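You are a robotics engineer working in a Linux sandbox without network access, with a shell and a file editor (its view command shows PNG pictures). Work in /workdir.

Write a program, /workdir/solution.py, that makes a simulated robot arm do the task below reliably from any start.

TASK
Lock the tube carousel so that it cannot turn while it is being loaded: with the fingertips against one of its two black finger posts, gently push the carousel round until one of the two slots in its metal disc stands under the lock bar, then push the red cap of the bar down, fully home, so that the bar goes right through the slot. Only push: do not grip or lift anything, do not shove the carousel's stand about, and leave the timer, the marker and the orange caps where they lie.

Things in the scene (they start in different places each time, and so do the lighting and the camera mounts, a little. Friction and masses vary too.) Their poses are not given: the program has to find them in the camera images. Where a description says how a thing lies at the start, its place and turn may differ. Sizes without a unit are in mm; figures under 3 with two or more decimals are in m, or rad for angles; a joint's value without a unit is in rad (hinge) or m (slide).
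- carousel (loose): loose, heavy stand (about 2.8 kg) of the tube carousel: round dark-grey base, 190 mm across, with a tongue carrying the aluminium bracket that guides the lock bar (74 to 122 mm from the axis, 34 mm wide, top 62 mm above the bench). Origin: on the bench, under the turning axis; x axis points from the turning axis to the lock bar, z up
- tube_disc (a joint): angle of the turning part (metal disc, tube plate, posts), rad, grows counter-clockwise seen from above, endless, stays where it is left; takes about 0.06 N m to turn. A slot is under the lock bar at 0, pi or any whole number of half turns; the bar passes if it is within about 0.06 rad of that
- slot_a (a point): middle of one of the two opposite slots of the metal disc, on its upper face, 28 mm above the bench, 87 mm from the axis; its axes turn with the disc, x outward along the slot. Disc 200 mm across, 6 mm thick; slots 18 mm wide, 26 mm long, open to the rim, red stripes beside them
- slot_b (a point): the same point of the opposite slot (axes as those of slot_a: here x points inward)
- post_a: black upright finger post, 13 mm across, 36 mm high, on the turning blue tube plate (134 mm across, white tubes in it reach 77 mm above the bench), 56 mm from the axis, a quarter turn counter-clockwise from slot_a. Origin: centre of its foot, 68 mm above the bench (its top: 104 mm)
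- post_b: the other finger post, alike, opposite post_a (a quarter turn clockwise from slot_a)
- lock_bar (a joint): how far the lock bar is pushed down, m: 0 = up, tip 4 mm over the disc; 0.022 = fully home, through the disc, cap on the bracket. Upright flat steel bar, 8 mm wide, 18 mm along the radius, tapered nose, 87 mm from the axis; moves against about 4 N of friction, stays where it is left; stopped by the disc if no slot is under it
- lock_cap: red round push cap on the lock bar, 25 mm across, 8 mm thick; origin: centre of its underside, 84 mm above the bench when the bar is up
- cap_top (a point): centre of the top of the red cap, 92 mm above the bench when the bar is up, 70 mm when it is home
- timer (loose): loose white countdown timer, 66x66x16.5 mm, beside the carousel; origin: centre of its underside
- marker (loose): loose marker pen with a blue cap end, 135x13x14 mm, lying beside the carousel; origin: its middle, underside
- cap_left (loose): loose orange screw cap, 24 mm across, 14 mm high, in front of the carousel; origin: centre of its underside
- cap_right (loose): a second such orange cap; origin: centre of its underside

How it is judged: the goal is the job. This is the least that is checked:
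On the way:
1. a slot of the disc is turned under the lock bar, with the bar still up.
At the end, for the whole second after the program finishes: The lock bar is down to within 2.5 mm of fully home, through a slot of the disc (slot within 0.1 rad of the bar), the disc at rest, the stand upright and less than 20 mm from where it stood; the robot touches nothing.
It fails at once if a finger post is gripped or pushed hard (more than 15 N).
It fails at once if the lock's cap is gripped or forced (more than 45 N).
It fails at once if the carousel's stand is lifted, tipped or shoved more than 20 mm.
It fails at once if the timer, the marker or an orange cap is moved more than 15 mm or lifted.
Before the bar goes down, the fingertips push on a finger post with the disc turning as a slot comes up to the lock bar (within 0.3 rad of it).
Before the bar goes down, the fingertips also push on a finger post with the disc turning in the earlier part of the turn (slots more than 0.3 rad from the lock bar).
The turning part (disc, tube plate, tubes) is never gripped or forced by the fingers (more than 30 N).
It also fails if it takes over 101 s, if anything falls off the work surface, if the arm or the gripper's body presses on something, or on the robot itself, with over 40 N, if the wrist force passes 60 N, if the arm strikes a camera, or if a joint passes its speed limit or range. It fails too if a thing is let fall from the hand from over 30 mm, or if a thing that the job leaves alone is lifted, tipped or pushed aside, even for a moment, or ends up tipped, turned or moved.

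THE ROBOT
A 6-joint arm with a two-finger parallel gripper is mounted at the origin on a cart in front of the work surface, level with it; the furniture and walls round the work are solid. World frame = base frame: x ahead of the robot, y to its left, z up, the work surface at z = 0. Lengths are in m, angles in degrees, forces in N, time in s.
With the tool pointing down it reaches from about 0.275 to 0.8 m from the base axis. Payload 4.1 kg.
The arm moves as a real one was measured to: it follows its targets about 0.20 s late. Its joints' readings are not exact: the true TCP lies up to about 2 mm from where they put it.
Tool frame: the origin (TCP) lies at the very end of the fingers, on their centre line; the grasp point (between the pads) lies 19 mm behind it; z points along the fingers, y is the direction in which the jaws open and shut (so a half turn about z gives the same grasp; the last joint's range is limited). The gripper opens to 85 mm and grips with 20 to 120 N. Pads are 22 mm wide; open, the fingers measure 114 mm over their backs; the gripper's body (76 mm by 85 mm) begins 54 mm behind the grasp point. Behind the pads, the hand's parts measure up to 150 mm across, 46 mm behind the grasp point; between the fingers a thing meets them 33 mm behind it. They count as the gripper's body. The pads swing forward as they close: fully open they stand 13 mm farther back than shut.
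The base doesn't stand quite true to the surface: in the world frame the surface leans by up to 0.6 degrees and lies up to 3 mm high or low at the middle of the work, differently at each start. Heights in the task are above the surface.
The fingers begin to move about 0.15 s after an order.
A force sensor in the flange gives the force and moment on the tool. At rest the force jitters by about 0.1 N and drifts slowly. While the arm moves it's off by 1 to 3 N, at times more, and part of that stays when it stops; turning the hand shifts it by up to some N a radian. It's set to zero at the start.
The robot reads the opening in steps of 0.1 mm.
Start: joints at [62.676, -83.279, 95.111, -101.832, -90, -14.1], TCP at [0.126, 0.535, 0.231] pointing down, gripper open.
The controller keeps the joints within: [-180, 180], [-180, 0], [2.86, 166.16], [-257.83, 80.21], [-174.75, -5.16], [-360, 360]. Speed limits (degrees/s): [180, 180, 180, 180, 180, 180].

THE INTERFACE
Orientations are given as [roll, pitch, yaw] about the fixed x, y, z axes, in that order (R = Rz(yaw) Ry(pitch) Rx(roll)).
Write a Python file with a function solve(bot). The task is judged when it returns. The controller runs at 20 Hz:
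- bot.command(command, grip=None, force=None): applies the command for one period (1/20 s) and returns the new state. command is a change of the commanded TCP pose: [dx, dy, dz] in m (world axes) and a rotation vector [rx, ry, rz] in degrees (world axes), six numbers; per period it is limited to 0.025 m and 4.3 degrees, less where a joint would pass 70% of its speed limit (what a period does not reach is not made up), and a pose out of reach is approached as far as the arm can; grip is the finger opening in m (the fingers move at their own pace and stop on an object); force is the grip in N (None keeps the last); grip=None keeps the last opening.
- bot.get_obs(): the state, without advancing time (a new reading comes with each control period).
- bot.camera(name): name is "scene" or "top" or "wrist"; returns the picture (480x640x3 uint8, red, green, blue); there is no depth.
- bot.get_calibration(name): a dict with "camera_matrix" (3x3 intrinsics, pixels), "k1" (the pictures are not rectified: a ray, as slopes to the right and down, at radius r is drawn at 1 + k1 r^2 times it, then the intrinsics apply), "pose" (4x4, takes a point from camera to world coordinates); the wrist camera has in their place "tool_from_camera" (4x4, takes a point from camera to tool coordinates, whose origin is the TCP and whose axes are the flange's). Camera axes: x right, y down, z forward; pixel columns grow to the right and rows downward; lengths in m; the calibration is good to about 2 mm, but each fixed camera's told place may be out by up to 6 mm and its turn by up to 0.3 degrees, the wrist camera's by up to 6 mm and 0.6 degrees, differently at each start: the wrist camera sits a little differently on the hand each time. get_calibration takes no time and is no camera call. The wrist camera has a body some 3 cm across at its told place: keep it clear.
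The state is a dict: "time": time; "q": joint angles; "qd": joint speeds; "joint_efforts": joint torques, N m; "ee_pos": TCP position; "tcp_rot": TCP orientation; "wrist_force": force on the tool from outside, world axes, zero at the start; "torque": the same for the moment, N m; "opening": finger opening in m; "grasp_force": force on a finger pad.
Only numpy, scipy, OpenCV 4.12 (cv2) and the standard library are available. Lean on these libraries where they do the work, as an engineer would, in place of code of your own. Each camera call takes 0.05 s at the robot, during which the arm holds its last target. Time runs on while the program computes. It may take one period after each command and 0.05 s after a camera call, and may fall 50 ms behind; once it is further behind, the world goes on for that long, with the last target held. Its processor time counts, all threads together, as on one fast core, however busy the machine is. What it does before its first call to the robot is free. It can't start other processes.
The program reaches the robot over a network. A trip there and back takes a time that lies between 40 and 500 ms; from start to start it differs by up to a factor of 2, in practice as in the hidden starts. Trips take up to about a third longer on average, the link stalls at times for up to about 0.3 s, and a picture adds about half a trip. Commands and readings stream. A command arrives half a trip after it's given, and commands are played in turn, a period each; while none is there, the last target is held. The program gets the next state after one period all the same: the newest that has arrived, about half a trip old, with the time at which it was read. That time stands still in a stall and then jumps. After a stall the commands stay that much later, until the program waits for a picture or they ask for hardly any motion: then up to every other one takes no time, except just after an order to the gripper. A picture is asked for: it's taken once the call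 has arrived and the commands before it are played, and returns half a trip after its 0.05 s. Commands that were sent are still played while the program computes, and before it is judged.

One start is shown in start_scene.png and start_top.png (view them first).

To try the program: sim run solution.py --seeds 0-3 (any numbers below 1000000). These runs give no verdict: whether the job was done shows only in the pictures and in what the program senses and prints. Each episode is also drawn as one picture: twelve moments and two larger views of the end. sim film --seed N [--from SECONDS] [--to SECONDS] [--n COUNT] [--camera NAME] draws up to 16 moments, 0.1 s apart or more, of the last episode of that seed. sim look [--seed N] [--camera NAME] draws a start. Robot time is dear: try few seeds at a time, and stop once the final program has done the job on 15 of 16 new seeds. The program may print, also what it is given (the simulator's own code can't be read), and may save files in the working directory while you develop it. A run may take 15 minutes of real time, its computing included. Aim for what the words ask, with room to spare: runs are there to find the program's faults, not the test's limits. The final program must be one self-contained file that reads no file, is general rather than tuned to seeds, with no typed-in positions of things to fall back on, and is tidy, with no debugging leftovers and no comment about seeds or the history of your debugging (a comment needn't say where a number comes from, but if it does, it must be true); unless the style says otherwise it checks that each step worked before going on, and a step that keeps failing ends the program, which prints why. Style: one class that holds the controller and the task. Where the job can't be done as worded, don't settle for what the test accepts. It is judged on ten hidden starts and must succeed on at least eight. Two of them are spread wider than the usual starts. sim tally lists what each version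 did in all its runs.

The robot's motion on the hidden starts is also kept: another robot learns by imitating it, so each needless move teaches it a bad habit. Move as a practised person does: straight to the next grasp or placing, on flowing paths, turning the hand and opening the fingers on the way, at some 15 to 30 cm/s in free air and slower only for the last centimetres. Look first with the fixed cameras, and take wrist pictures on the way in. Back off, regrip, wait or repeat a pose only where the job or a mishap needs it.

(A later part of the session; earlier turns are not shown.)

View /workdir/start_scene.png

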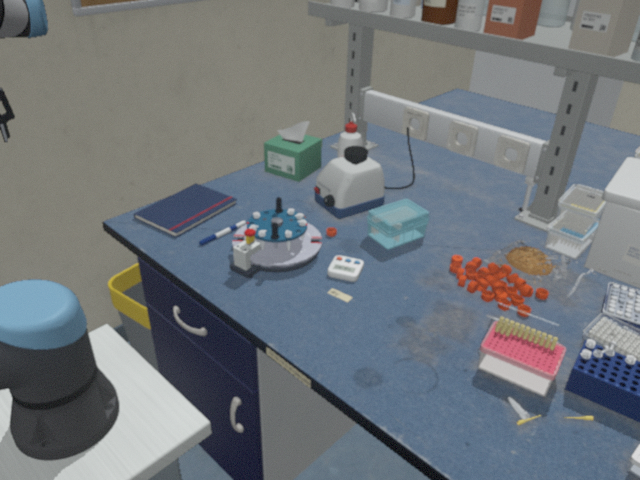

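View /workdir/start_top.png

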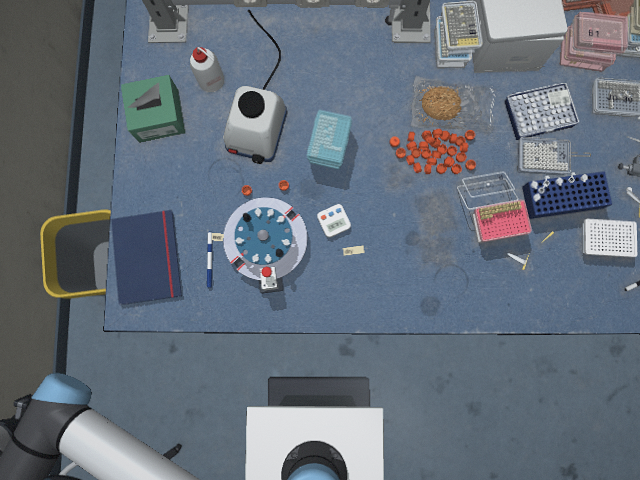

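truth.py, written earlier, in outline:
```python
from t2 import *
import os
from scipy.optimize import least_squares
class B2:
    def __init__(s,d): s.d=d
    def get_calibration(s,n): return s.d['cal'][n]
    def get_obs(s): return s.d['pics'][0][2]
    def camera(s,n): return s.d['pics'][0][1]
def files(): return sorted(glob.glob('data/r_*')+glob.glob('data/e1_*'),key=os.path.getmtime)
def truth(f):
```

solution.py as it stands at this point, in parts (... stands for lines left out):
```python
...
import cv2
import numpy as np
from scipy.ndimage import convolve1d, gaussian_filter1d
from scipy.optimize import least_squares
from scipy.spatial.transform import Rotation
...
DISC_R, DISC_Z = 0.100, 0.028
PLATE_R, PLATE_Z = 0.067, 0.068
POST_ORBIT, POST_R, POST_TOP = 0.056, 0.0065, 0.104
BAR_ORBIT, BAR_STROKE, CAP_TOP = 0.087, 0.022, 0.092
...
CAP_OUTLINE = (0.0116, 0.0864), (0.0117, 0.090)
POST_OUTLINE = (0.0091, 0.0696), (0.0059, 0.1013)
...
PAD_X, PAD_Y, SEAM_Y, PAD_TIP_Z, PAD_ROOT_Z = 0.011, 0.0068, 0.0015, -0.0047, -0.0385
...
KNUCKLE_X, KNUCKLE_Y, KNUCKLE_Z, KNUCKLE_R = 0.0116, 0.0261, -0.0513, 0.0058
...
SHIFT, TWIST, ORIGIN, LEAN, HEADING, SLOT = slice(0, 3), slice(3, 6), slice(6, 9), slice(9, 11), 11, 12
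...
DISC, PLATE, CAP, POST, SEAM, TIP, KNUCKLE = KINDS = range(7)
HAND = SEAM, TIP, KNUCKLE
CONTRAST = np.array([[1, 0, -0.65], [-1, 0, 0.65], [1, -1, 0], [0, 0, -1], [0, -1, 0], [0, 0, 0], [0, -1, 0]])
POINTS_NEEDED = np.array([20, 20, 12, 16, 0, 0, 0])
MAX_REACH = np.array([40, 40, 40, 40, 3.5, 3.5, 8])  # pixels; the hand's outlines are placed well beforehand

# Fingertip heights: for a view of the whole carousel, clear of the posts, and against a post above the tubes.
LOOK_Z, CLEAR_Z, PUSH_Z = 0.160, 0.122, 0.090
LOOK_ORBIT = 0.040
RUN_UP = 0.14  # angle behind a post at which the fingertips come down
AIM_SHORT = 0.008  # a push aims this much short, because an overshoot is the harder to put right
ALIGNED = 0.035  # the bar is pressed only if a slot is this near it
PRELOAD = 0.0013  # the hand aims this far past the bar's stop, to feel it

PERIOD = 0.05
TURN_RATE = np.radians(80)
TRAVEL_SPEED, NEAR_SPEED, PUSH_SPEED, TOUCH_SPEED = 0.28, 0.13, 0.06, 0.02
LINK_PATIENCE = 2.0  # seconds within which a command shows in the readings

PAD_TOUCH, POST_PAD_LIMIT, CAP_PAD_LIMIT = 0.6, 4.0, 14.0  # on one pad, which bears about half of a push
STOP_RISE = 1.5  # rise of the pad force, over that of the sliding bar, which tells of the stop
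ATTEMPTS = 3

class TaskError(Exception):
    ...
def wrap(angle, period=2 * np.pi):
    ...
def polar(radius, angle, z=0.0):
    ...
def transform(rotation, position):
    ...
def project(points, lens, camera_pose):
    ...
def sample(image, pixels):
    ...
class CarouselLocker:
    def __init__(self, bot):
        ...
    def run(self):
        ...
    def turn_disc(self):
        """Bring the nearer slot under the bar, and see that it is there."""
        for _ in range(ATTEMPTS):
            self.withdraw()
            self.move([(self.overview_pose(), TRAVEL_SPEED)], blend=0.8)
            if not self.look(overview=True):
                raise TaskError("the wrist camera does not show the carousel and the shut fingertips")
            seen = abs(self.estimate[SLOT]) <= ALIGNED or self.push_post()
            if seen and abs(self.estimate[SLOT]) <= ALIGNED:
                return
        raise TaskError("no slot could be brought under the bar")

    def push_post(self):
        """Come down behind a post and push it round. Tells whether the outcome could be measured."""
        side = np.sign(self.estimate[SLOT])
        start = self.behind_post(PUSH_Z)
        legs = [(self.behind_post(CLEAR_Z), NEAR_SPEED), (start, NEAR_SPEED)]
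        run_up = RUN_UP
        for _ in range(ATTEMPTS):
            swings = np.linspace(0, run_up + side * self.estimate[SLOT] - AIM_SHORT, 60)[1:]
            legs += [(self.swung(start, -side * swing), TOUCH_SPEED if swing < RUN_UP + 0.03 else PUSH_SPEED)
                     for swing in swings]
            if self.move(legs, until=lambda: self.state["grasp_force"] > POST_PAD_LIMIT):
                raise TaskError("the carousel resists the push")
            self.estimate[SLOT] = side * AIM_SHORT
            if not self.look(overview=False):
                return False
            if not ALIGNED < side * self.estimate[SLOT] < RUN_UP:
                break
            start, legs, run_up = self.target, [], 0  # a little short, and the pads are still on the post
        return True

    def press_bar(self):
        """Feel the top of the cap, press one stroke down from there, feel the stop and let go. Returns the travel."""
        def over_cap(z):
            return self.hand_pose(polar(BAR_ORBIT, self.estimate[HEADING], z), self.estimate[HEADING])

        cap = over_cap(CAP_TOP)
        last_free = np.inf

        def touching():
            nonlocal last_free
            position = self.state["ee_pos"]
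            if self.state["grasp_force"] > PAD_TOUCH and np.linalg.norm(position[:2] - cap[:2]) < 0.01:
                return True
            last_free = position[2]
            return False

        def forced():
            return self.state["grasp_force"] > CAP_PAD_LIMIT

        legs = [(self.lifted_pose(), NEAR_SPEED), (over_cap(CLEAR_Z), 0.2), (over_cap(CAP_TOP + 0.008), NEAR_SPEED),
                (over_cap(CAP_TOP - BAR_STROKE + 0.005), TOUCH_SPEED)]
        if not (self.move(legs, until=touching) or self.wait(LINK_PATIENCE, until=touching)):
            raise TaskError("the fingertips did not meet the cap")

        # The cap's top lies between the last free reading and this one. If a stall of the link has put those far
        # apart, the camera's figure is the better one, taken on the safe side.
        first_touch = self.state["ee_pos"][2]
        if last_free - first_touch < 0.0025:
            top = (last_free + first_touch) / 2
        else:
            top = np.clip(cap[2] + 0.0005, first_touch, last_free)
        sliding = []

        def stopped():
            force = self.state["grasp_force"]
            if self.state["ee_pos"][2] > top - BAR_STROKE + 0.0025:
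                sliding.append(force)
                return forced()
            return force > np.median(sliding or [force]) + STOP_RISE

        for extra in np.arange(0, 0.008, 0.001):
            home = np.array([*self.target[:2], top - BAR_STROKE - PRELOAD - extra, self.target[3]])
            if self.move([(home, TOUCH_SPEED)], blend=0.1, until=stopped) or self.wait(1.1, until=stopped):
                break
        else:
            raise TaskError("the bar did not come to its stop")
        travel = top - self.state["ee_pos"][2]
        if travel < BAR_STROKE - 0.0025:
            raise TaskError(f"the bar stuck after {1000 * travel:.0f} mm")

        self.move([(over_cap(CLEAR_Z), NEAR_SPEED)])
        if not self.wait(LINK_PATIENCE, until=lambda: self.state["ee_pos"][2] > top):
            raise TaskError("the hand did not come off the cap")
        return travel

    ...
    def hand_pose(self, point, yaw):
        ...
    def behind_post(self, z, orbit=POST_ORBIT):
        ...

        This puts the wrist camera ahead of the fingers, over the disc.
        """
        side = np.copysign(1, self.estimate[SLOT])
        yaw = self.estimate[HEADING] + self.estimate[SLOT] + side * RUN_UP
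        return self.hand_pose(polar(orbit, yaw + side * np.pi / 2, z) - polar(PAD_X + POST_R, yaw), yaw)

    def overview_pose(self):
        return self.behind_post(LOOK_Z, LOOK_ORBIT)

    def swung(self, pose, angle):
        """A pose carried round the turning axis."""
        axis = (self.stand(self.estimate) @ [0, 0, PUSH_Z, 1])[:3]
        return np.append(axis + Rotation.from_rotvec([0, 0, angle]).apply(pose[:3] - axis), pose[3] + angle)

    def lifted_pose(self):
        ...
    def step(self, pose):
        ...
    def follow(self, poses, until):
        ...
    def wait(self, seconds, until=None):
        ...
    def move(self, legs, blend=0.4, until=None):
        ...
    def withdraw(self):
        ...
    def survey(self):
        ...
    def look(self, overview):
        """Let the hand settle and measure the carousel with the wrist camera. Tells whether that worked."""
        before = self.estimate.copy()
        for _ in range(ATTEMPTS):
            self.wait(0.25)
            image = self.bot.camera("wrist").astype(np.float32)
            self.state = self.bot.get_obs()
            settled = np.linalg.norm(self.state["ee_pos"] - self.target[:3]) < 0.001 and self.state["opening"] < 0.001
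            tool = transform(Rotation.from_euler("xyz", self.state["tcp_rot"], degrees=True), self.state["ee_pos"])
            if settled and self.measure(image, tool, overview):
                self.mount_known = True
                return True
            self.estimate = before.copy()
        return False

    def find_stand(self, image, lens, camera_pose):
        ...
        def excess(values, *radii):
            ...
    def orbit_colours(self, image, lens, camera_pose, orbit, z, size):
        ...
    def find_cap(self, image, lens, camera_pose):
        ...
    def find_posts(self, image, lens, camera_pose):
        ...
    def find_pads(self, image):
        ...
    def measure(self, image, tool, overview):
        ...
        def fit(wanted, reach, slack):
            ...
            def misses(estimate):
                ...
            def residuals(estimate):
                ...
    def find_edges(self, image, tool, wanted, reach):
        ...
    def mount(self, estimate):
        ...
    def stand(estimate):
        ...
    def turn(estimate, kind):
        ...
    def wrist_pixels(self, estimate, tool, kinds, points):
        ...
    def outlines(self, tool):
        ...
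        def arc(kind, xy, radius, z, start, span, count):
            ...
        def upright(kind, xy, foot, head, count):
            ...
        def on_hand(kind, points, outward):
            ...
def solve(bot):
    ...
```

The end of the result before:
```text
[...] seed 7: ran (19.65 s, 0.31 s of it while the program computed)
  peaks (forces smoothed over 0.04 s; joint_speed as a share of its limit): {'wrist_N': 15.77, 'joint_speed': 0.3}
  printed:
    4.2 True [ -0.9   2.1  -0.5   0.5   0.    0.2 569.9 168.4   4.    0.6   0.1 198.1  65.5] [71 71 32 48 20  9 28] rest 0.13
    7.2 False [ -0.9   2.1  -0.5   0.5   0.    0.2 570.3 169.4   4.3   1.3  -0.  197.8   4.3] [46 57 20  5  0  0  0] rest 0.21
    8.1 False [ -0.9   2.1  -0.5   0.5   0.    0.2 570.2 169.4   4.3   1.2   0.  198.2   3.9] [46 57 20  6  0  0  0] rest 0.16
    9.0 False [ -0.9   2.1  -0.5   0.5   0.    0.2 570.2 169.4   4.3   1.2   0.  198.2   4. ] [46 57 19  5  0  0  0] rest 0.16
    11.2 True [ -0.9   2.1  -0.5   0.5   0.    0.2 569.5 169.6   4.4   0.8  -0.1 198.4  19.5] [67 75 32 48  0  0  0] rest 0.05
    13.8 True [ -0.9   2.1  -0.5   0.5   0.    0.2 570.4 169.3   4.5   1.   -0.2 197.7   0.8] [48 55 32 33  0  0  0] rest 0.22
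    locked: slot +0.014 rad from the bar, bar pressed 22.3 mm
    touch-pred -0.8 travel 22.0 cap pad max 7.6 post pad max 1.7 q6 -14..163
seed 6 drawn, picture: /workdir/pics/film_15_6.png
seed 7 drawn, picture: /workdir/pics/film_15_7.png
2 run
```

```bash
cd /workdir; python3 -c "
from truth import *
o=[]
for f in [glob.glob('data/r_570*')[0],glob.glob('data/r_497_286*')[0],glob.glob('data/r_480*')[0]]:
    d=pickle.load(open(f,'rb')); o.append(d['pics'][2][1][...,::-1])
cv2.imwrite('m.png',np.hstack(o))"; sim run solution.py --seeds 100-107
```

View /workdir/m.png

```text
seed 100: ran (12.89 s, 0.17 s of it while the program computed)
  peaks (forces smoothed over 0.04 s; joint_speed as a share of its limit): {'wrist_N': 21.7, 'joint_speed': 0.3}
  printed:
    locked: slot -0.033 rad from the bar, bar pressed 22.2 mm
seed 101: ran (14.0 s, 0.2 s of it while the program computed)
  peaks (forces smoothed over 0.04 s; joint_speed as a share of its limit): {'wrist_N': 12.56, 'joint_speed': 0.51}
  printed:
    locked: slot +0.021 rad from the bar, bar pressed 22.6 mm
seed 102: ran (17.0 s, 0.17 s of it while the program computed)
  peaks (forces smoothed over 0.04 s; joint_speed as a share of its limit): {'wrist_N': 18.14, 'joint_speed': 0.29}
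  printed:
    locked: slot +0.007 rad from the bar, bar pressed 22.4 mm
seed 103: ran (13.78 s)
  peaks (forces smoothed over 0.04 s; joint_speed as a share of its limit): {'wrist_N': 14.56, 'joint_speed': 0.34}
  printed:
    locked: slot -0.023 rad from the bar, bar pressed 22.2 mm
seed 104: ran (14.81 s, 0.12 s of it while the program computed)
  peaks (forces smoothed over 0.04 s; joint_speed as a share of its limit): {'wrist_N': 16.83, 'joint_speed': 0.3}
  printed:
    locked: slot +0.004 rad from the bar, bar pressed 22.3 mm
seed 105: ran (15.04 s)
  peaks (forces smoothed over 0.04 s; joint_speed as a share of its limit): {'wrist_N': 13.99, 'joint_speed': 0.33}
  printed:
    locked: slot +0.006 rad from the bar, bar pressed 22.0 mm
seed 106: ran (14.08 s, 0.05 s of it while the program computed)
  peaks (forces smoothed over 0.04 s; joint_speed as a share of its limit): {'wrist_N': 10.8, 'joint_speed': 0.32}
  printed:
    locked: slot -0.004 rad from the bar, bar pressed 22.5 mm
seed 107: ran (15.64 s)
  peaks (forces smoothed over 0.04 s; joint_speed as a share of its limit): {'wrist_N': 16.76, 'joint_speed': 0.31}
  printed:
    locked: slot +0.001 rad from the bar, bar pressed 22.5 mm
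seed 100 drawn, picture: /workdir/pics/film_23_100.png
seed 101 drawn, picture: /workdir/pics/film_23_101.png
seed 102 drawn, picture: /workdir/pics/film_23_102.png
seed 103 drawn, picture: /workdir/pics/film_23_103.png
seed 104 drawn, picture: /workdir/pics/film_23_104.png
seed 105 drawn, picture: /workdir/pics/film_23_105.png
seed 106 drawn, picture: /workdir/pics/film_23_106.png
seed 107 drawn, picture: /workdir/pics/film_23_107.png
8 run
```

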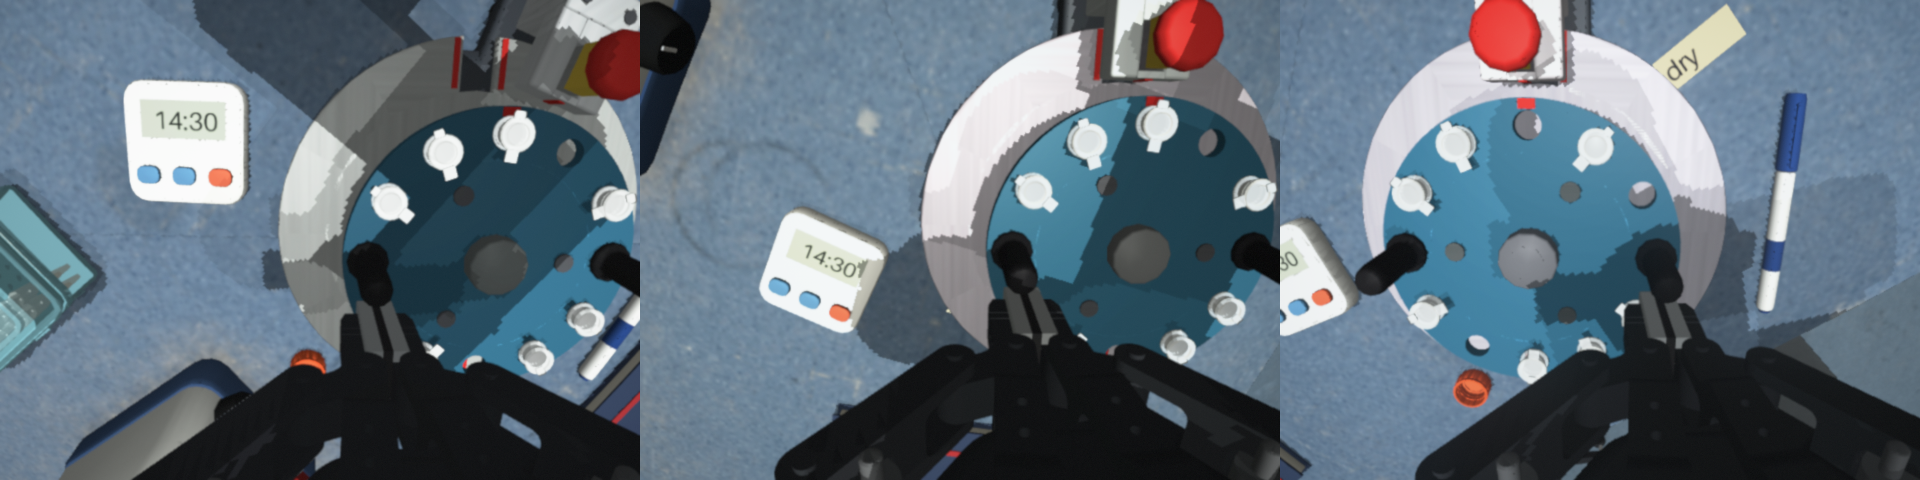

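```bash
cd /workdir; python3 - <<'E'
s=open('solution.py').read()
def rep(a,b):
    global s
    assert a in s,a
    s=s.replace(a,b)
rep("""            self.move([(self.overview_pose(), TRAVEL_SPEED)], blend=0.8)
""","""            # Ending on a short, slow descent leaves the arm no sideways lag when the picture is taken.
            self.move([(self.behind_post(LOOK_Z + 0.025, LOOK_ORBIT), TRAVEL_SPEED),
                       (self.behind_post(LOOK_Z, LOOK_ORBIT), PUSH_SPEED)], blend=0.8)
""")
rep("""    def overview_pose(self):
        return self.behind_post(LOOK_Z, LOOK_ORBIT)

""","")
open('solution.py','w').write(s)
E
cat solution.py dev1.txt dev2.txt > dev.py; sim run dev.py --seeds 100,102,103
```

```text
seed 100: ran (13.18 s, 0.14 s of it while the program computed)
  peaks (forces smoothed over 0.04 s; joint_speed as a share of its limit): {'wrist_N': 27.52, 'joint_speed': 0.31}
  printed:
    4.5 True [  3.6   0.5  -0.7   0.1   0.1  -0.4 487.5 137.6   0.1   0.1   0.3 158.4 -32. ] [74 76 32 48 20 14 28] rest 0.02
    7.3 True [  3.6   0.5  -0.7   0.1   0.1  -0.4 487.4 137.3   0.4   0.1   0.3 158.8  -0.9] [53 65 32 45  0  0  0] rest 0.25
    locked: slot -0.015 rad from the bar, bar pressed 21.8 mm
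    touch-pred -1.3 travel 21.6 cap pad max 13.1 post pad max 0.7 q6 -154..-14
seed 102: ran (15.51 s, 0.15 s of it while the program computed)
  peaks (forces smoothed over 0.04 s; joint_speed as a share of its limit): {'wrist_N': 21.25, 'joint_speed': 0.29}
  printed:
    5.1 True [ -1.9   1.4  -7.1   0.   -0.    0.1 510.2 111.3  -0.2   0.3  -0.1 158.5 -67.4] [73 76 32 48 20 14 28] rest 0.04
    8.8 True [ -1.9   1.4  -7.1   0.   -0.    0.1 509.8 111.4  -0.    0.5  -0.1 159.5  -1.7] [51 61 27 45  0  0  0] rest 0.22
    locked: slot -0.029 rad from the bar, bar pressed 22.2 mm
    touch-pred -0.8 travel 21.9 cap pad max 10.1 post pad max 1.3 q6 -159..-14
seed 103: ran (15.54 s, 0.07 s of it while the program computed)
  peaks (forces smoothed over 0.04 s; joint_speed as a share of its limit): {'wrist_N': 12.5, 'joint_speed': 0.34}
  printed:
    4.9 True [   1.8   -2.6   -2.2    0.4    0.1   -0.2  498.6 -101.    -2.5    0.2   -0.1  342.6  -46.4] [79 78 32 45 20 16 28] rest 0.07
    8.2 True [   1.8   -2.6   -2.2    0.4    0.1   -0.2  499.3 -100.8   -1.7    0.2   -0.1  343.6   -2. ] [55 68 31 45  0  0  0] rest 0.19
    9.5 True [   1.8   -2.6   -2.2    0.4    0.1   -0.2  499.3 -100.8   -1.6    0.3   -0.   342.5    0.5] [57 63 32 46  0  0  0] rest 0.12
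    locked: slot +0.009 rad from the bar, bar pressed 22.3 mm
    touch-pred 0.1 travel 21.9 cap pad max 6.0 post pad max 0.7 q6 -18..45
seed 100 drawn, picture: /workdir/pics/film_26_100.png
seed 102 drawn, picture: /workdir/pics/film_26_102.png
seed 103 drawn, picture: /workdir/pics/film_26_103.png
3 run
```

```bash
cd /workdir; python3 -c "
from truth import *
for f in files()[-3:-1]:
    d=pickle.load(open(f,'rb')); z=d['pics'][0][2]['ee_pos'][2]; print(f)
    for i,(c,o) in enumerate(d['log']):
        z+=c[2]; h=o['ee_pos'][2]*1e3
        if i>d['pics'][-1][3]+25 and (h<75 or 88<h<99): print(i,round(o['time'],3),round(z*1e3,2),round(h,2),round(o['grasp_force'],1),round(o['wrist_force'][2],1))
"
```

```text
data/r_487_158.pkl
150 9.292 85.68 98.19 0.0 0.7
151 9.35 84.68 96.65 0.0 0.3
152 9.4 83.68 95.49 0.0 0.4
153 9.425 82.68 94.92 0.0 1.1
154 9.475 81.68 93.84 0.0 0.5
155 9.525 80.68 92.78 0.0 0.3
156 9.592 79.68 91.52 1.8 3.7
157 9.642 78.68 90.57 1.8 4.1
158 9.683 77.68 89.7 1.8 3.7
159 9.733 76.68 88.74 1.8 4.1
173 10.442 68.86 74.53 1.8 5.0
174 10.442 68.86 74.53 1.8 5.0
175 10.467 68.86 74.03 1.8 4.7
176 10.517 68.86 73.04 1.8 4.6
177 10.642 68.86 70.73 1.8 4.3
178 10.667 68.86 70.36 3.5 7.5
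179 10.708 69.1 70.17 7.6 15.9
180 10.758 70.15 70.07 10.0 20.9
181 10.8 72.58 70.03 11.1 22.9
182 10.85 76.65 70.01 12.0 24.6
183 10.95 82.1 69.97 12.8 26.4
184 11.0 88.36 69.98 12.9 26.4
185 11.008 94.86 69.97 13.0 26.5
186 11.042 101.36 69.96 13.0 26.8
187 11.092 107.69 69.97 13.1 26.8
188 11.2 113.39 70.1 8.8 18.6
189 11.25 117.89 70.46 2.0 4.2
190 11.3 120.83 71.49 0.0 -0.1
191 11.35 122.31 73.79 0.0 -0.7
195 11.55 122.87 92.59 0.0 -0.4
data/r_509_159.pkl
169 11.025 80.0 96.45 0.0 0.5
170 11.075 79.0 95.2 0.0 0.6
171 11.125 78.01 94.07 0.0 0.7
172 11.208 77.06 92.29 0.0 1.1
173 11.258 76.26 91.32 1.8 4.1
174 11.308 75.26 90.37 1.8 4.7
175 11.333 74.26 89.87 1.8 4.6
176 11.383 73.26 88.88 1.8 4.1
190 12.108 68.53 74.6 1.8 4.1
191 12.158 68.53 73.67 1.8 3.9
192 12.208 68.53 72.88 1.8 3.7
193 12.25 68.53 72.44 1.7 3.8
194 12.3 68.53 71.94 1.8 4.2
195 12.35 68.53 71.35 1.8 3.6
196 12.4 68.53 70.66 1.8 3.8
197 12.408 68.53 70.54 1.8 3.4
198 12.45 68.53 70.05 1.8 3.4
199 12.5 68.53 69.62 5.1 10.2
200 12.55 68.77 69.53 7.2 14.5
201 12.658 69.82 69.45 9.2 18.5
202 12.708 72.26 69.42 9.5 19.3
203 12.758 76.32 69.4 9.8 19.6
204 12.808 81.77 69.42 9.9 19.7
205 12.858 88.03 69.4 10.0 20.2
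206 12.908 94.53 69.41 10.0 20.1
207 12.95 101.03 69.41 10.1 19.9
208 13.0 107.35 69.42 10.1 20.3
209 13.05 113.01 69.41 10.1 20.4
210 13.1 117.41 69.41 10.1 20.4
211 13.133 120.26 69.41 10.1 20.5
212 13.158 121.65 69.4 10.1 20.4
213 13.208 122.09 69.41 10.0 19.9
214 13.258 122.15 69.45 9.0 18.2
215 13.308 122.15 69.56 5.3 10.7
216 13.375 122.15 70.35 0.0 -0.8
217 13.425 122.15 72.1 0.0 -0.9
221 13.658 122.15 93.2 0.0 -0.5
```

```bash
cd /workdir; python3 - <<'E'
s=open('solution.py').read()
def rep(a,b):
    global s
    assert a in s,a
    s=s.replace(a,b)
a=s.index("        # The cap's top lies"); b=s.index("        sliding = []")
s=s[:a]+'''        # The cap's top lies between the last free reading and this one. Taking it high errs on the gentle side;
        # the camera's figure counts only if a stall of the link has put the two readings far apart.
        top = last_free - 0.0005
        if top - self.state["ee_pos"][2] > 0.002:
            top = np.clip(cap[2] + 0.001, self.state["ee_pos"][2], top)
'''+s[b:]
a=s.index("        for extra in"); b=s.index("        travel = top -")
s=s[:a]+'''        home = np.array([*self.target[:2], top - BAR_STROKE - PRELOAD, self.target[3]])
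        if not self.move([(home, TOUCH_SPEED), (home - [0, 0, 0.005, 0], CREEP_SPEED)], blend=0.1, until=stopped):
            raise TaskError("the bar did not come to its stop")
'''+s[b:]
rep("PRELOAD = 0.0013  # the hand aims this far past the bar's stop, to feel it","PRELOAD = 0.0006  # the hand aims this far past the bar's stop, then creeps on until it feels it")
rep("PUSH_SPEED, TOUCH_SPEED = 0.28, 0.13, 0.06, 0.02","PUSH_SPEED, TOUCH_SPEED, CREEP_SPEED = 0.28, 0.13, 0.06, 0.02, 0.0006")
rep("""            legs += [(self.swung(start, -side * swing), TOUCH_SPEED if swing < RUN_UP + 0.03 else PUSH_SPEED)
                     for swing in swings]
""","""            gentle = (swings < run_up + 0.03) | (swings > swings[-1] - 0.1)  # meeting the post, and coming to rest
            legs += zip([self.swung(start, -side * swing) for swing in swings], np.where(gentle, TOUCH_SPEED, PUSH_SPEED))
""")
rep("""            legs += zip([self.swung(start, -side * swing) for swing in swings], np.where(gentle, TOUCH_SPEED, PUSH_SPEED))
""","""            poses = [self.swung(start, -side * swing) for swing in swings]
            legs += zip(poses, np.where(gentle, TOUCH_SPEED, PUSH_SPEED))
""")
rep("self.wait(0.25)","self.wait(0.3)")
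open('solution.py','w').write(s)
E
cat solution.py dev1.txt dev2.txt > dev.py; sim run dev.py --seeds 100,102,103; sed -n 28,160p solution.py; awk 'length>120' solution.py
```

```text
seed 100: ran (13.65 s, 0.13 s of it while the program computed)
  peaks (forces smoothed over 0.04 s; joint_speed as a share of its limit): {'wrist_N': 18.24, 'joint_speed': 0.31}
  printed:
    4.6 True [  3.6   0.5  -0.7   0.    0.1  -0.4 487.5 137.6   0.1   0.1   0.3 158.4 -32. ] [74 78 32 48 20 14 28] rest 0.02
    7.7 True [  3.6   0.5  -0.7   0.    0.1  -0.4 487.4 137.3   0.3   0.1   0.3 158.5  -0.5] [53 64 32 44  0  0  0] rest 0.17
    locked: slot -0.009 rad from the bar, bar pressed 22.0 mm
    touch-pred -0.9 travel 21.8 cap pad max 8.7 post pad max 1.1 q6 -154..-14
seed 102: ran (16.38 s, 0.14 s of it while the program computed)
  peaks (forces smoothed over 0.04 s; joint_speed as a share of its limit): {'wrist_N': 13.62, 'joint_speed': 0.29}
  printed:
    5.1 True [ -1.8   1.3  -7.1   0.   -0.    0.1 510.2 111.3  -0.1   0.3  -0.1 158.5 -67.5] [73 77 32 48 20 14 28] rest 0.01
    9.1 True [ -1.8   1.3  -7.1   0.   -0.    0.1 509.6 111.4   0.    0.6  -0.1 158.7  -0.9] [53 60 27 46  0  0  0] rest 0.18
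    locked: slot -0.016 rad from the bar, bar pressed 22.7 mm
    touch-pred -0.7 travel 21.9 cap pad max 6.5 post pad max 0.7 q6 -158..-14
seed 103: ran (14.63 s, 0.12 s of it while the program computed)
  peaks (forces smoothed over 0.04 s; joint_speed as a share of its limit): {'wrist_N': 13.48, 'joint_speed': 0.34}
  printed:
    5.1 True [   1.8   -2.5   -2.2    0.4    0.    -0.2  498.7 -100.9   -2.3    0.2   -0.1  342.6  -46.4] [79 77 32 46 20 16 28] rest 0.04
    8.5 True [   1.8   -2.5   -2.2    0.4    0.    -0.2  499.4 -100.8   -1.6    0.3   -0.1  342.8   -1.2] [54 68 32 46  0  0  0] rest 0.14
    locked: slot -0.021 rad from the bar, bar pressed 21.9 mm
    touch-pred -0.2 travel 21.7 cap pad max 6.4 post pad max 1.0 q6 -16..45
seed 100 drawn, picture: /workdir/pics/film_29_100.png
seed 102 drawn, picture: /workdir/pics/film_29_102.png
seed 103 drawn, picture: /workdir/pics/film_29_103.png
3 run

# Kinds of outline; for each, the mix of red, green and blue that falls across it going outwards (the pads' tip
# stands against any colour) and the number of its points that a good fit must explain.
DISC, PLATE, CAP, POST, SEAM, TIP, KNUCKLE = KINDS = range(7)
HAND = SEAM, TIP, KNUCKLE
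CONTRAST = np.array([[1, 0, -0.65], [-1, 0, 0.65], [1, -1, 0], [0, 0, -1], [0, -1, 0], [0, 0, 0], [0, -1, 0]])
POINTS_NEEDED = np.array([20, 20, 12, 16, 0, 0, 0])
MAX_REACH = np.array([40, 40, 40, 40, 3.5, 3.5, 8])  # pixels; the hand's outlines are placed well beforehand

# Fingertip heights: for a view of the whole carousel, clear of the posts, and against a post above the tubes.
LOOK_Z, CLEAR_Z, PUSH_Z = 0.160, 0.122, 0.090
LOOK_ORBIT = 0.040
RUN_UP = 0.14  # angle behind a post at which the fingertips come down
AIM_SHORT = 0.008  # a push aims this much short, because an overshoot is the harder to put right
ALIGNED = 0.035  # the bar is pressed only if a slot is this near it
PRELOAD = 0.0006  # the hand aims this far past the bar's stop, then creeps on until it feels it

PERIOD = 0.05
TURN_RATE = np.radians(80)
TRAVEL_SPEED, NEAR_SPEED, PUSH_SPEED, TOUCH_SPEED, CREEP_SPEED = 0.28, 0.13, 0.06, 0.02, 0.0006
LINK_PATIENCE = 2.0  # seconds within which a command shows in the readings

PAD_TOUCH, POST_PAD_LIMIT, CAP_PAD_LIMIT = 0.6, 4.0, 14.0  # on one pad, which bears about half of a push
STOP_RISE = 1.5  # rise of the pad force, over that of the sliding bar, which tells of the stop
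ATTEMPTS = 3


class TaskError(Exception):
    """A step did not work and the task cannot go on."""


def wrap(angle, period=2 * np.pi):
    return (angle + period / 2) % period - period / 2


def polar(radius, angle, z=0.0):
    return np.stack(np.broadcast_arrays(radius * np.cos(angle), radius * np.sin(angle), z), axis=-1)


def transform(rotation, position):
    matrix = np.eye(4)
    matrix[:3, :3], matrix[:3, 3] = rotation.as_matrix(), position
    return matrix


def project(points, lens, camera_pose):
    """Pixels of points given in the frame in which the camera has camera_pose."""
    local = (points - camera_pose[:3, 3]) @ camera_pose[:3, :3]
    slopes = local[..., :2] / local[..., 2:]
    slopes = slopes * (1 + lens["k1"] * np.sum(slopes ** 2, axis=-1, keepdims=True))
    matrix = np.asarray(lens["camera_matrix"])
    return slopes @ matrix[:2, :2].T + matrix[:2, 2]


def sample(image, pixels):
    return cv2.remap(image, pixels.astype(np.float32), None, cv2.INTER_LINEAR, borderMode=cv2.BORDER_REPLICATE)


class CarouselLocker:
    def __init__(self, bot):
        self.bot = bot
        self.wrist_lens = bot.get_calibration("wrist")
        self.state = bot.get_obs()
        self.target = np.append(self.state["ee_pos"], np.radians(self.state["tcp_rot"][2]))
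        self.grip_order = {"grip": 0.0, "force": 20}  # goes out with the first step: the fingers shut on the way
        self.estimate = np.zeros(13)
        self.mount_known = False

    # ---- The task ----

    def run(self):
        try:
            self.survey()
            self.turn_disc()
            travel = self.press_bar()
            print(f"locked: slot {self.estimate[SLOT]:+.3f} rad from the bar, bar pressed {1000 * travel:.1f} mm")
        except TaskError as error:
            print(f"stopped: {error}")
            self.withdraw()

    def turn_disc(self):
        """Bring the nearer slot under the bar, and see that it is there."""
        for _ in range(ATTEMPTS):
            self.withdraw()
            # Ending on a short, slow descent leaves the arm no sideways lag when the picture is taken.
            self.move([(self.behind_post(LOOK_Z + 0.025, LOOK_ORBIT), TRAVEL_SPEED),
                       (self.behind_post(LOOK_Z, LOOK_ORBIT), PUSH_SPEED)], blend=0.8)
            if not self.look(overview=True):
                raise TaskError("the wrist camera does not show the carousel and the shut fingertips")
            seen = abs(self.estimate[SLOT]) <= ALIGNED or self.push_post()
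            if seen and abs(self.estimate[SLOT]) <= ALIGNED:
                return
        raise TaskError("no slot could be brought under the bar")

    def push_post(self):
        """Come down behind a post and push it round. Tells whether the outcome could be measured."""
        side = np.sign(self.estimate[SLOT])
        start = self.behind_post(PUSH_Z)
        legs = [(self.behind_post(CLEAR_Z), NEAR_SPEED), (start, NEAR_SPEED)]
        run_up = RUN_UP
        for _ in range(ATTEMPTS):
            swings = np.linspace(0, run_up + side * self.estimate[SLOT] - AIM_SHORT, 60)[1:]
            gentle = (swings < run_up + 0.03) | (swings > swings[-1] - 0.1)  # meeting the post, and coming to rest
            poses = [self.swung(start, -side * swing) for swing in swings]
            legs += zip(poses, np.where(gentle, TOUCH_SPEED, PUSH_SPEED))
            if self.move(legs, until=lambda: self.state["grasp_force"] > POST_PAD_LIMIT):
                raise TaskError("the carousel resists the push")
            self.estimate[SLOT] = side * AIM_SHORT
            if not self.look(overview=False):
                return False
            if not ALIGNED < side * self.estimate[SLOT] < RUN_UP:
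                break
            start, legs, run_up = self.target, [], 0  # a little short, and the pads are still on the post
        return True

    def press_bar(self):
        """Feel the top of the cap, press one stroke down from there, feel the stop and let go. Returns the travel."""
        def over_cap(z):
            return self.hand_pose(polar(BAR_ORBIT, self.estimate[HEADING], z), self.estimate[HEADING])

        cap = over_cap(CAP_TOP)
        last_free = np.inf

        def touching():
            nonlocal last_free
            position = self.state["ee_pos"]
            if self.state["grasp_force"] > PAD_TOUCH and np.linalg.norm(position[:2] - cap[:2]) < 0.01:
                return True
            last_free = position[2]
            return False

        def forced():
            return self.state["grasp_force"] > CAP_PAD_LIMIT
```

```bash
cd /workdir; sed -i 's/CAP_PAD_LIMIT = 0.6, 4.0, 14.0/CAP_PAD_LIMIT = 0.6, 6.0, 14.0/' solution.py; sim run solution.py --seeds 200-207 | grep -v drawn; sim run solution.py --seeds 208-215 | grep -v drawn; ls -t pics | head -16
```

```text
seed 200: ran (17.73 s, 0.06 s of it while the program computed)
  peaks (forces smoothed over 0.04 s; joint_speed as a share of its limit): {'wrist_N': 10.58, 'joint_speed': 0.29}
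  printed:
    locked: slot -0.012 rad from the bar, bar pressed 23.9 mm
seed 201: ran (14.69 s, 0.05 s of it while the program computed)
  peaks (forces smoothed over 0.04 s; joint_speed as a share of its limit): {'wrist_N': 13.1, 'joint_speed': 0.35}
  printed:
    locked: slot -0.031 rad from the bar, bar pressed 21.9 mm
seed 202: ran (16.41 s, 0.06 s of it while the program computed)
  peaks (forces smoothed over 0.04 s; joint_speed as a share of its limit): {'wrist_N': 9.65, 'joint_speed': 0.36}
  printed:
    locked: slot +0.003 rad from the bar, bar pressed 22.8 mm
seed 203: ran (16.23 s, 0.2 s of it while the program computed)
  peaks (forces smoothed over 0.04 s; joint_speed as a share of its limit): {'wrist_N': 12.99, 'joint_speed': 0.53}
  printed:
    locked: slot -0.000 rad from the bar, bar pressed 22.4 mm
seed 204: ran (15.63 s)
  peaks (forces smoothed over 0.04 s; joint_speed as a share of its limit): {'wrist_N': 14.81, 'joint_speed': 0.48}
  printed:
    locked: slot +0.003 rad from the bar, bar pressed 22.5 mm
seed 205: ran (14.7 s, 0.06 s of it while the program computed)
  peaks (forces smoothed over 0.04 s; joint_speed as a share of its limit): {'wrist_N': 13.76, 'joint_speed': 0.31}
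  printed:
    locked: slot -0.003 rad from the bar, bar pressed 22.3 mm
seed 206: ran (15.51 s, 0.09 s of it while the program computed)
  peaks (forces smoothed over 0.04 s; joint_speed as a share of its limit): {'wrist_N': 10.8, 'joint_speed': 0.33}
  printed:
    locked: slot -0.018 rad from the bar, bar pressed 22.4 mm
seed 207: ran (15.07 s, 0.05 s of it while the program computed)
  peaks (forces smoothed over 0.04 s; joint_speed as a share of its limit): {'wrist_N': 9.73, 'joint_speed': 0.33}
  printed:
    locked: slot -0.016 rad from the bar, bar pressed 22.9 mm
8 run
seed 208: ran (17.34 s, 0.13 s of it while the program computed)
  peaks (forces smoothed over 0.04 s; joint_speed as a share of its limit): {'wrist_N': 12.82, 'joint_speed': 0.28}
  printed:
    locked: slot -0.009 rad from the bar, bar pressed 23.5 mm
seed 209: ran (14.23 s, 0.19 s of it while the program computed)
  peaks (forces smoothed over 0.04 s; joint_speed as a share of its limit): {'wrist_N': 16.75, 'joint_speed': 0.29}
  printed:
    locked: slot +0.010 rad from the bar, bar pressed 21.9 mm
seed 210: ran (15.15 s, 0.06 s of it while the program computed)
  peaks (forces smoothed over 0.04 s; joint_speed as a share of its limit): {'wrist_N': 20.26, 'joint_speed': 0.51}
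  printed:
    locked: slot +0.000 rad from the bar, bar pressed 21.9 mm
seed 211: ran (16.29 s, 0.28 s of it while the program computed)
  peaks (forces smoothed over 0.04 s; joint_speed as a share of its limit): {'wrist_N': 14.84, 'joint_speed': 0.32}
  printed:
    locked: slot +0.002 rad from the bar, bar pressed 22.2 mm
seed 212: ran (15.57 s, 0.07 s of it while the program computed)
  peaks (forces smoothed over 0.04 s; joint_speed as a share of its limit): {'wrist_N': 14.82, 'joint_speed': 0.29}
  printed:
    locked: slot +0.010 rad from the bar, bar pressed 22.4 mm
seed 213: ran (15.24 s, 0.13 s of it while the program computed)
  peaks (forces smoothed over 0.04 s; joint_speed as a share of its limit): {'wrist_N': 9.25, 'joint_speed': 0.36}
  printed:
    locked: slot +0.009 rad from the bar, bar pressed 22.5 mm
seed 214: ran (15.47 s, 0.13 s of it while the program computed)
  peaks (forces smoothed over 0.04 s; joint_speed as a share of its limit): {'wrist_N': 13.46, 'joint_speed': 0.36}
  printed:
    locked: slot +0.009 rad from the bar, bar pressed 21.7 mm
seed 215: ran (16.14 s)
  peaks (forces smoothed over 0.04 s; joint_speed as a share of its limit): {'wrist_N': 13.67, 'joint_speed': 0.33}
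  printed:
    locked: slot -0.017 rad from the bar, bar pressed 21.9 mm
8 run
film_45_215.png
film_45_214.png
film_45_213.png
film_45_212.png
film_45_211.png
film_45_210.png
film_45_209.png
film_45_208.png
film_37_207.png
film_37_206.png
film_37_205.png
film_37_204.png
film_37_203.png
film_37_202.png
film_37_201.png
film_37_200.png
```

```bash
cd /workdir; python3 -c "
import cv2,numpy as np,glob
W=[];D=[]
for s in range(200,216):
    im=cv2.imread(glob.glob(f'pics/film_*_{s}.png')[0])
    w=cv2.resize(im[675:1125,0:600],(480,360)); cv2.putText(w,str(s),(400,30),0,.9,(0,255,255),2); W.append(w)
    a=im[0:225,0:300][80:170,60:200]; b=im[450:675,900:1200][80:170,60:200]
    D.append(cv2.resize(np.hstack([a,b]),None,fx=1.7,fy=2.2,interpolation=cv2.INTER_CUBIC))
g=lambda L:np.vstack([np.hstack(L[i:i+4]) for i in range(0,16,4)])
cv2.imwrite('m0.png',g(W)); cv2.imwrite('m1.png',g(D))"; sim film --seed 200 --from 11 --to 17.7 --n 8 --camera wrist; sim tally
```

View /workdir/m0.png

View /workdir/m1.png

```text
picture: /workdir/pics/part_0_200.png
version 1, probe0.py: 1 runs, on seeds 0; peak wrist force 0 N, highest fall 0 mm, largest shift of a thing to be left alone 0 mm
version 2, probe1.py: 2 runs, on seeds 1-2; peak wrist force 0 N, highest fall 0 mm, largest shift of a thing to be left alone 0 mm
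version 3, probe2.py: 2 runs, on seeds 10-11; peak wrist force 1 N, highest fall 0 mm, largest shift of a thing to be left alone 0 mm
version 4, exp1.py: 2 runs, on seeds 10-11; peak wrist force 26 N, highest fall 0 mm, largest shift of a thing to be left alone 0 mm
version 5, dev.py: 6 runs, on seeds 0-5; peak wrist force 19 N, highest fall 0 mm, largest shift of a thing to be left alone 0 mm
version 6, fault.py: 2 runs, on seeds 6-7; peak wrist force 16 N, highest fall 0 mm, largest shift of a thing to be left alone 0 mm
version 7, solution.py: 8 runs, on seeds 100-107; peak wrist force 22 N, highest fall 0 mm, largest shift of a thing to be left alone 0 mm
version 8, dev.py: 3 runs, on seeds 100,102-103; peak wrist force 28 N, highest fall 0 mm, largest shift of a thing to be left alone 0 mm
version 9, dev.py: 3 runs, on seeds 100,102-103; peak wrist force 18 N, highest fall 0 mm, largest shift of a thing to be left alone 0 mm
version 10, solution.py as it stands: 16 runs, on seeds 200-215; peak wrist force 20 N, highest fall 0 mm, largest shift of a thing to be left alone 0 mm
```

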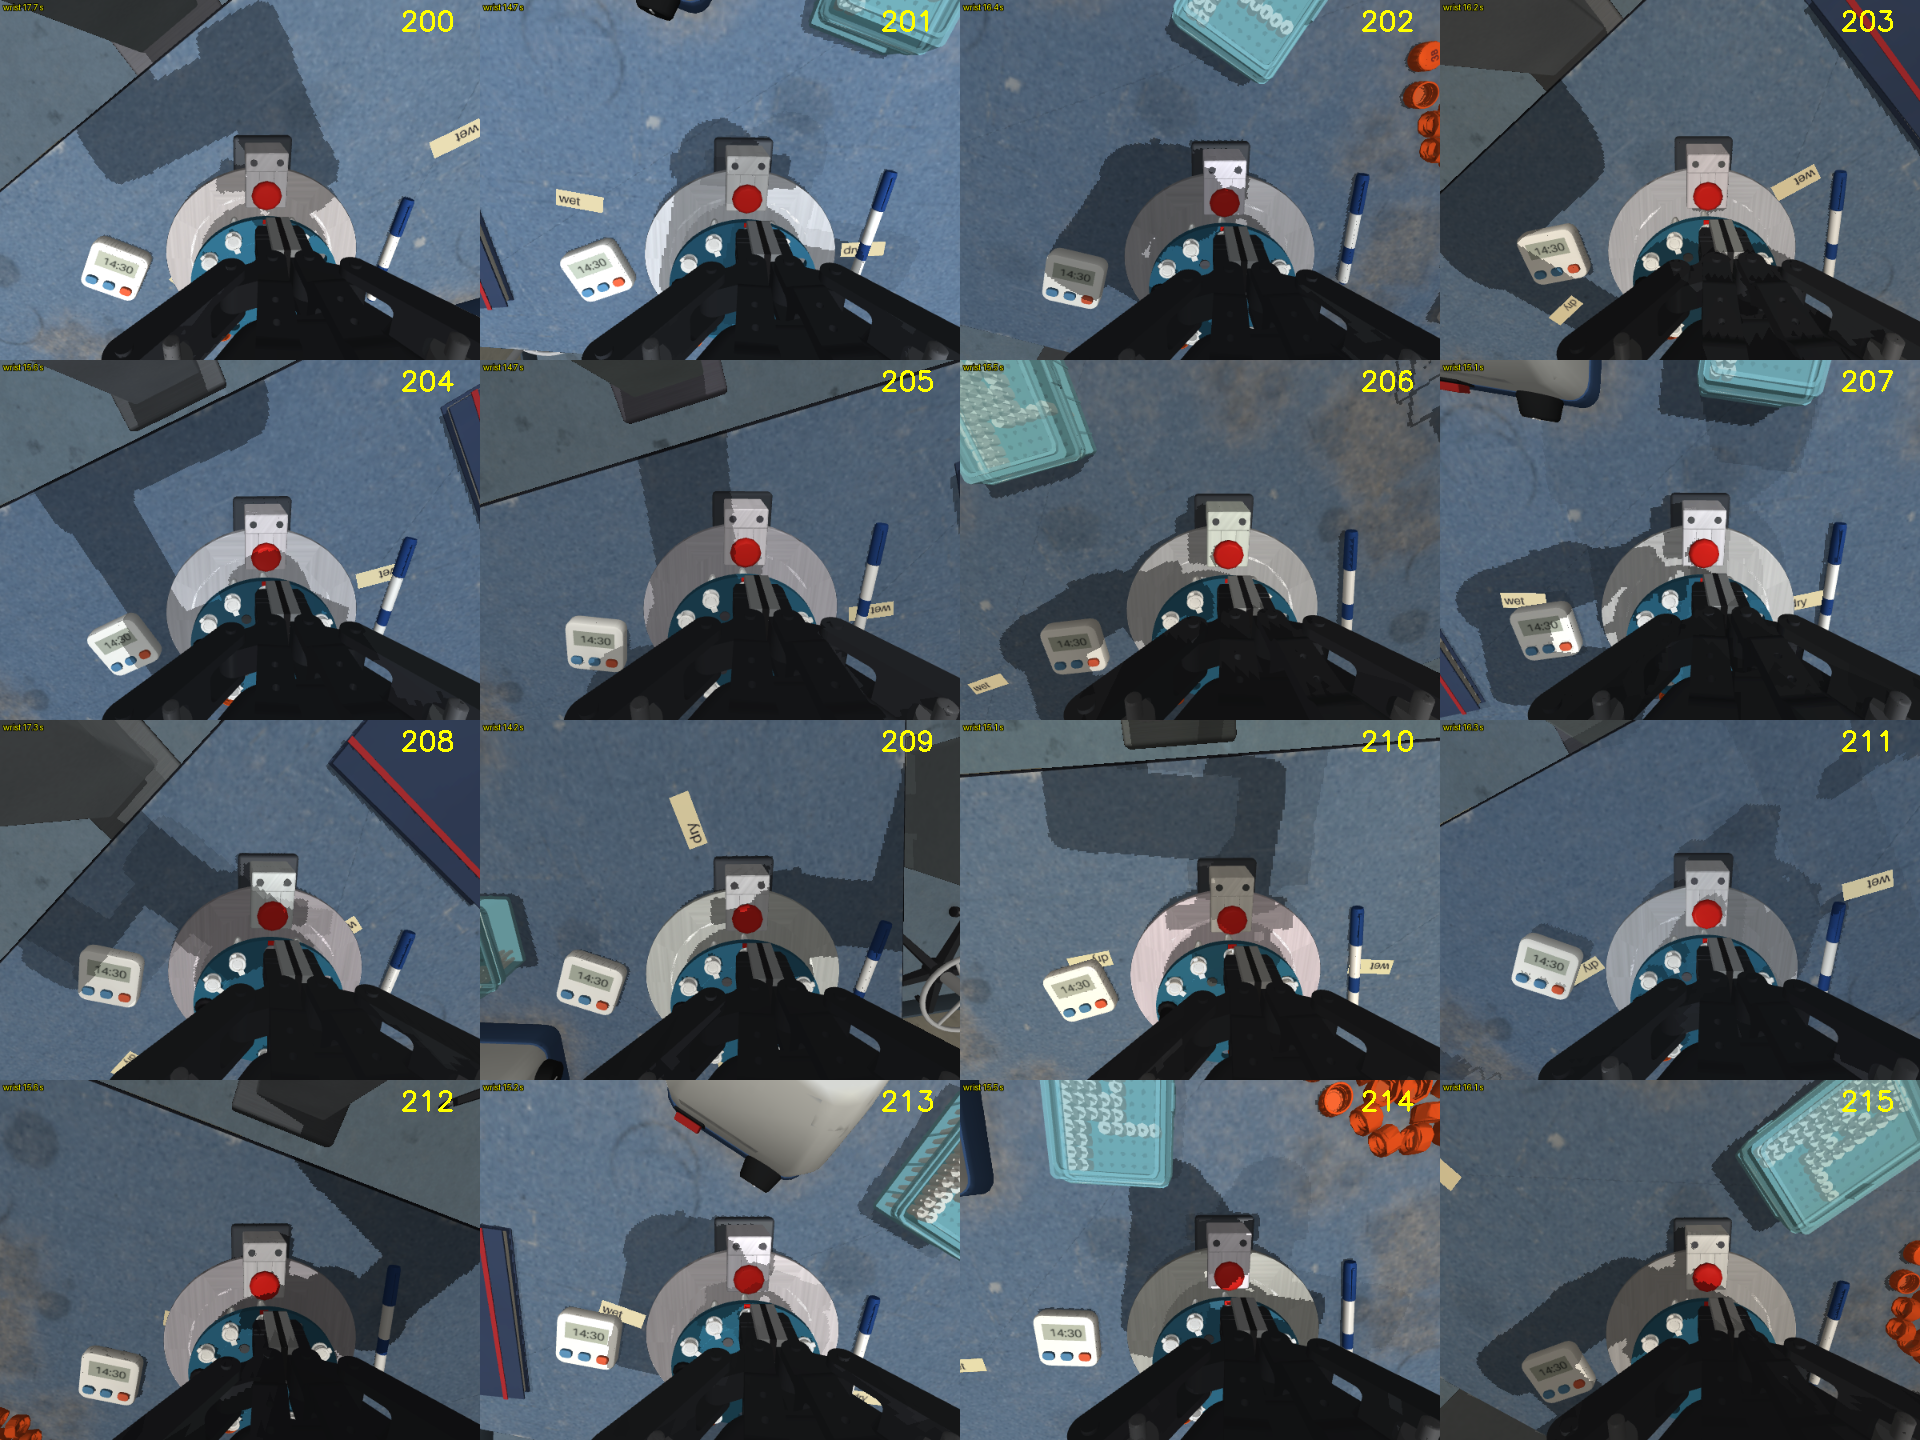

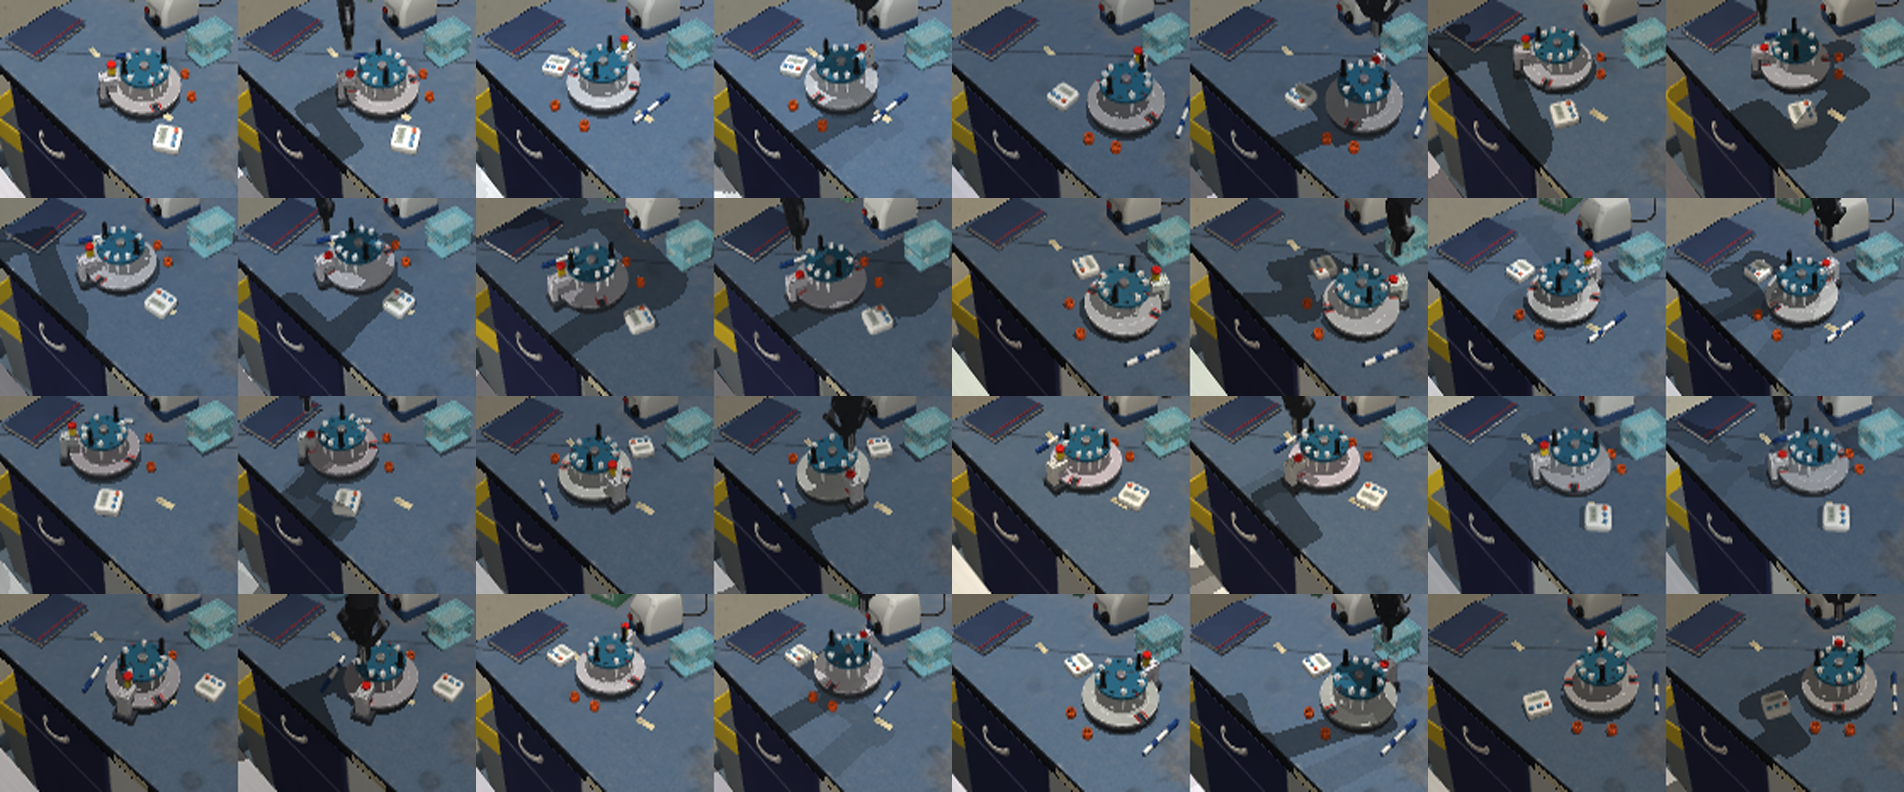

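```bash
cd /workdir; grep -nE "dbg|pickle|open\(|seed|imwrite" solution.py; python3 - <<'E'
import re
s=open('solution.py').read()
print([n for n in set(re.findall(r'\b[A-Z][A-Z_]+\b',s)) if len(re.findall(rf'\b{n}\b',s))<2],[n for n in re.findall(r'def (\w+)',s) if len(re.findall(rf'\b{n}\b',s))<2],len(s.splitlines()))
E
sed -n 160,200p solution.py
```

```text
['INTER_LINEAR', 'BORDER_REPLICATE', 'TM_CCOEFF_NORMED'] ['__init__', 'solve'] 474
            return self.state["grasp_force"] > CAP_PAD_LIMIT

        legs = [(self.lifted_pose(), NEAR_SPEED), (over_cap(CLEAR_Z), 0.2), (over_cap(CAP_TOP + 0.008), NEAR_SPEED),
                (over_cap(CAP_TOP - BAR_STROKE + 0.005), TOUCH_SPEED)]
        if not (self.move(legs, until=touching) or self.wait(LINK_PATIENCE, until=touching)):
            raise TaskError("the fingertips did not meet the cap")

        # The cap's top lies between the last free reading and this one. Taking it high errs on the gentle side;
        # the camera's figure counts only if a stall of the link has put the two readings far apart.
        top = last_free - 0.0005
        if top - self.state["ee_pos"][2] > 0.002:
            top = np.clip(cap[2] + 0.001, self.state["ee_pos"][2], top)
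        sliding = []

        def stopped():
            force = self.state["grasp_force"]
            if self.state["ee_pos"][2] > top - BAR_STROKE + 0.0025:
                sliding.append(force)
                return forced()
            return force > np.median(sliding or [force]) + STOP_RISE

        home = np.array([*self.target[:2], top - BAR_STROKE - PRELOAD, self.target[3]])
        if not self.move([(home, TOUCH_SPEED), (home - [0, 0, 0.005, 0], CREEP_SPEED)], blend=0.1, until=stopped):
            raise TaskError("the bar did not come to its stop")
        travel = top - self.state["ee_pos"][2]
        if travel < BAR_STROKE - 0.0025:
            raise TaskError(f"the bar stuck after {1000 * travel:.0f} mm")

        self.move([(over_cap(CLEAR_Z), NEAR_SPEED)])
        if not self.wait(LINK_PATIENCE, until=lambda: self.state["ee_pos"][2] > top):
            raise TaskError("the hand did not come off the cap")
        return travel

    # ---- Hand poses ----

    def hand_pose(self, point, yaw):
        """The pose with the fingertips at a point in the stand's frame, turned the short way to a yaw."""
        position = (self.stand(self.estimate) @ np.append(point, 1))[:3]
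        # Near a half turn, going the way the arm swings keeps the last joint well within its range.
        arm_swing = np.arctan2(position[1], position[0]) - np.arctan2(self.target[1], self.target[0])
        near = self.target[3] + arm_swing / 2
```

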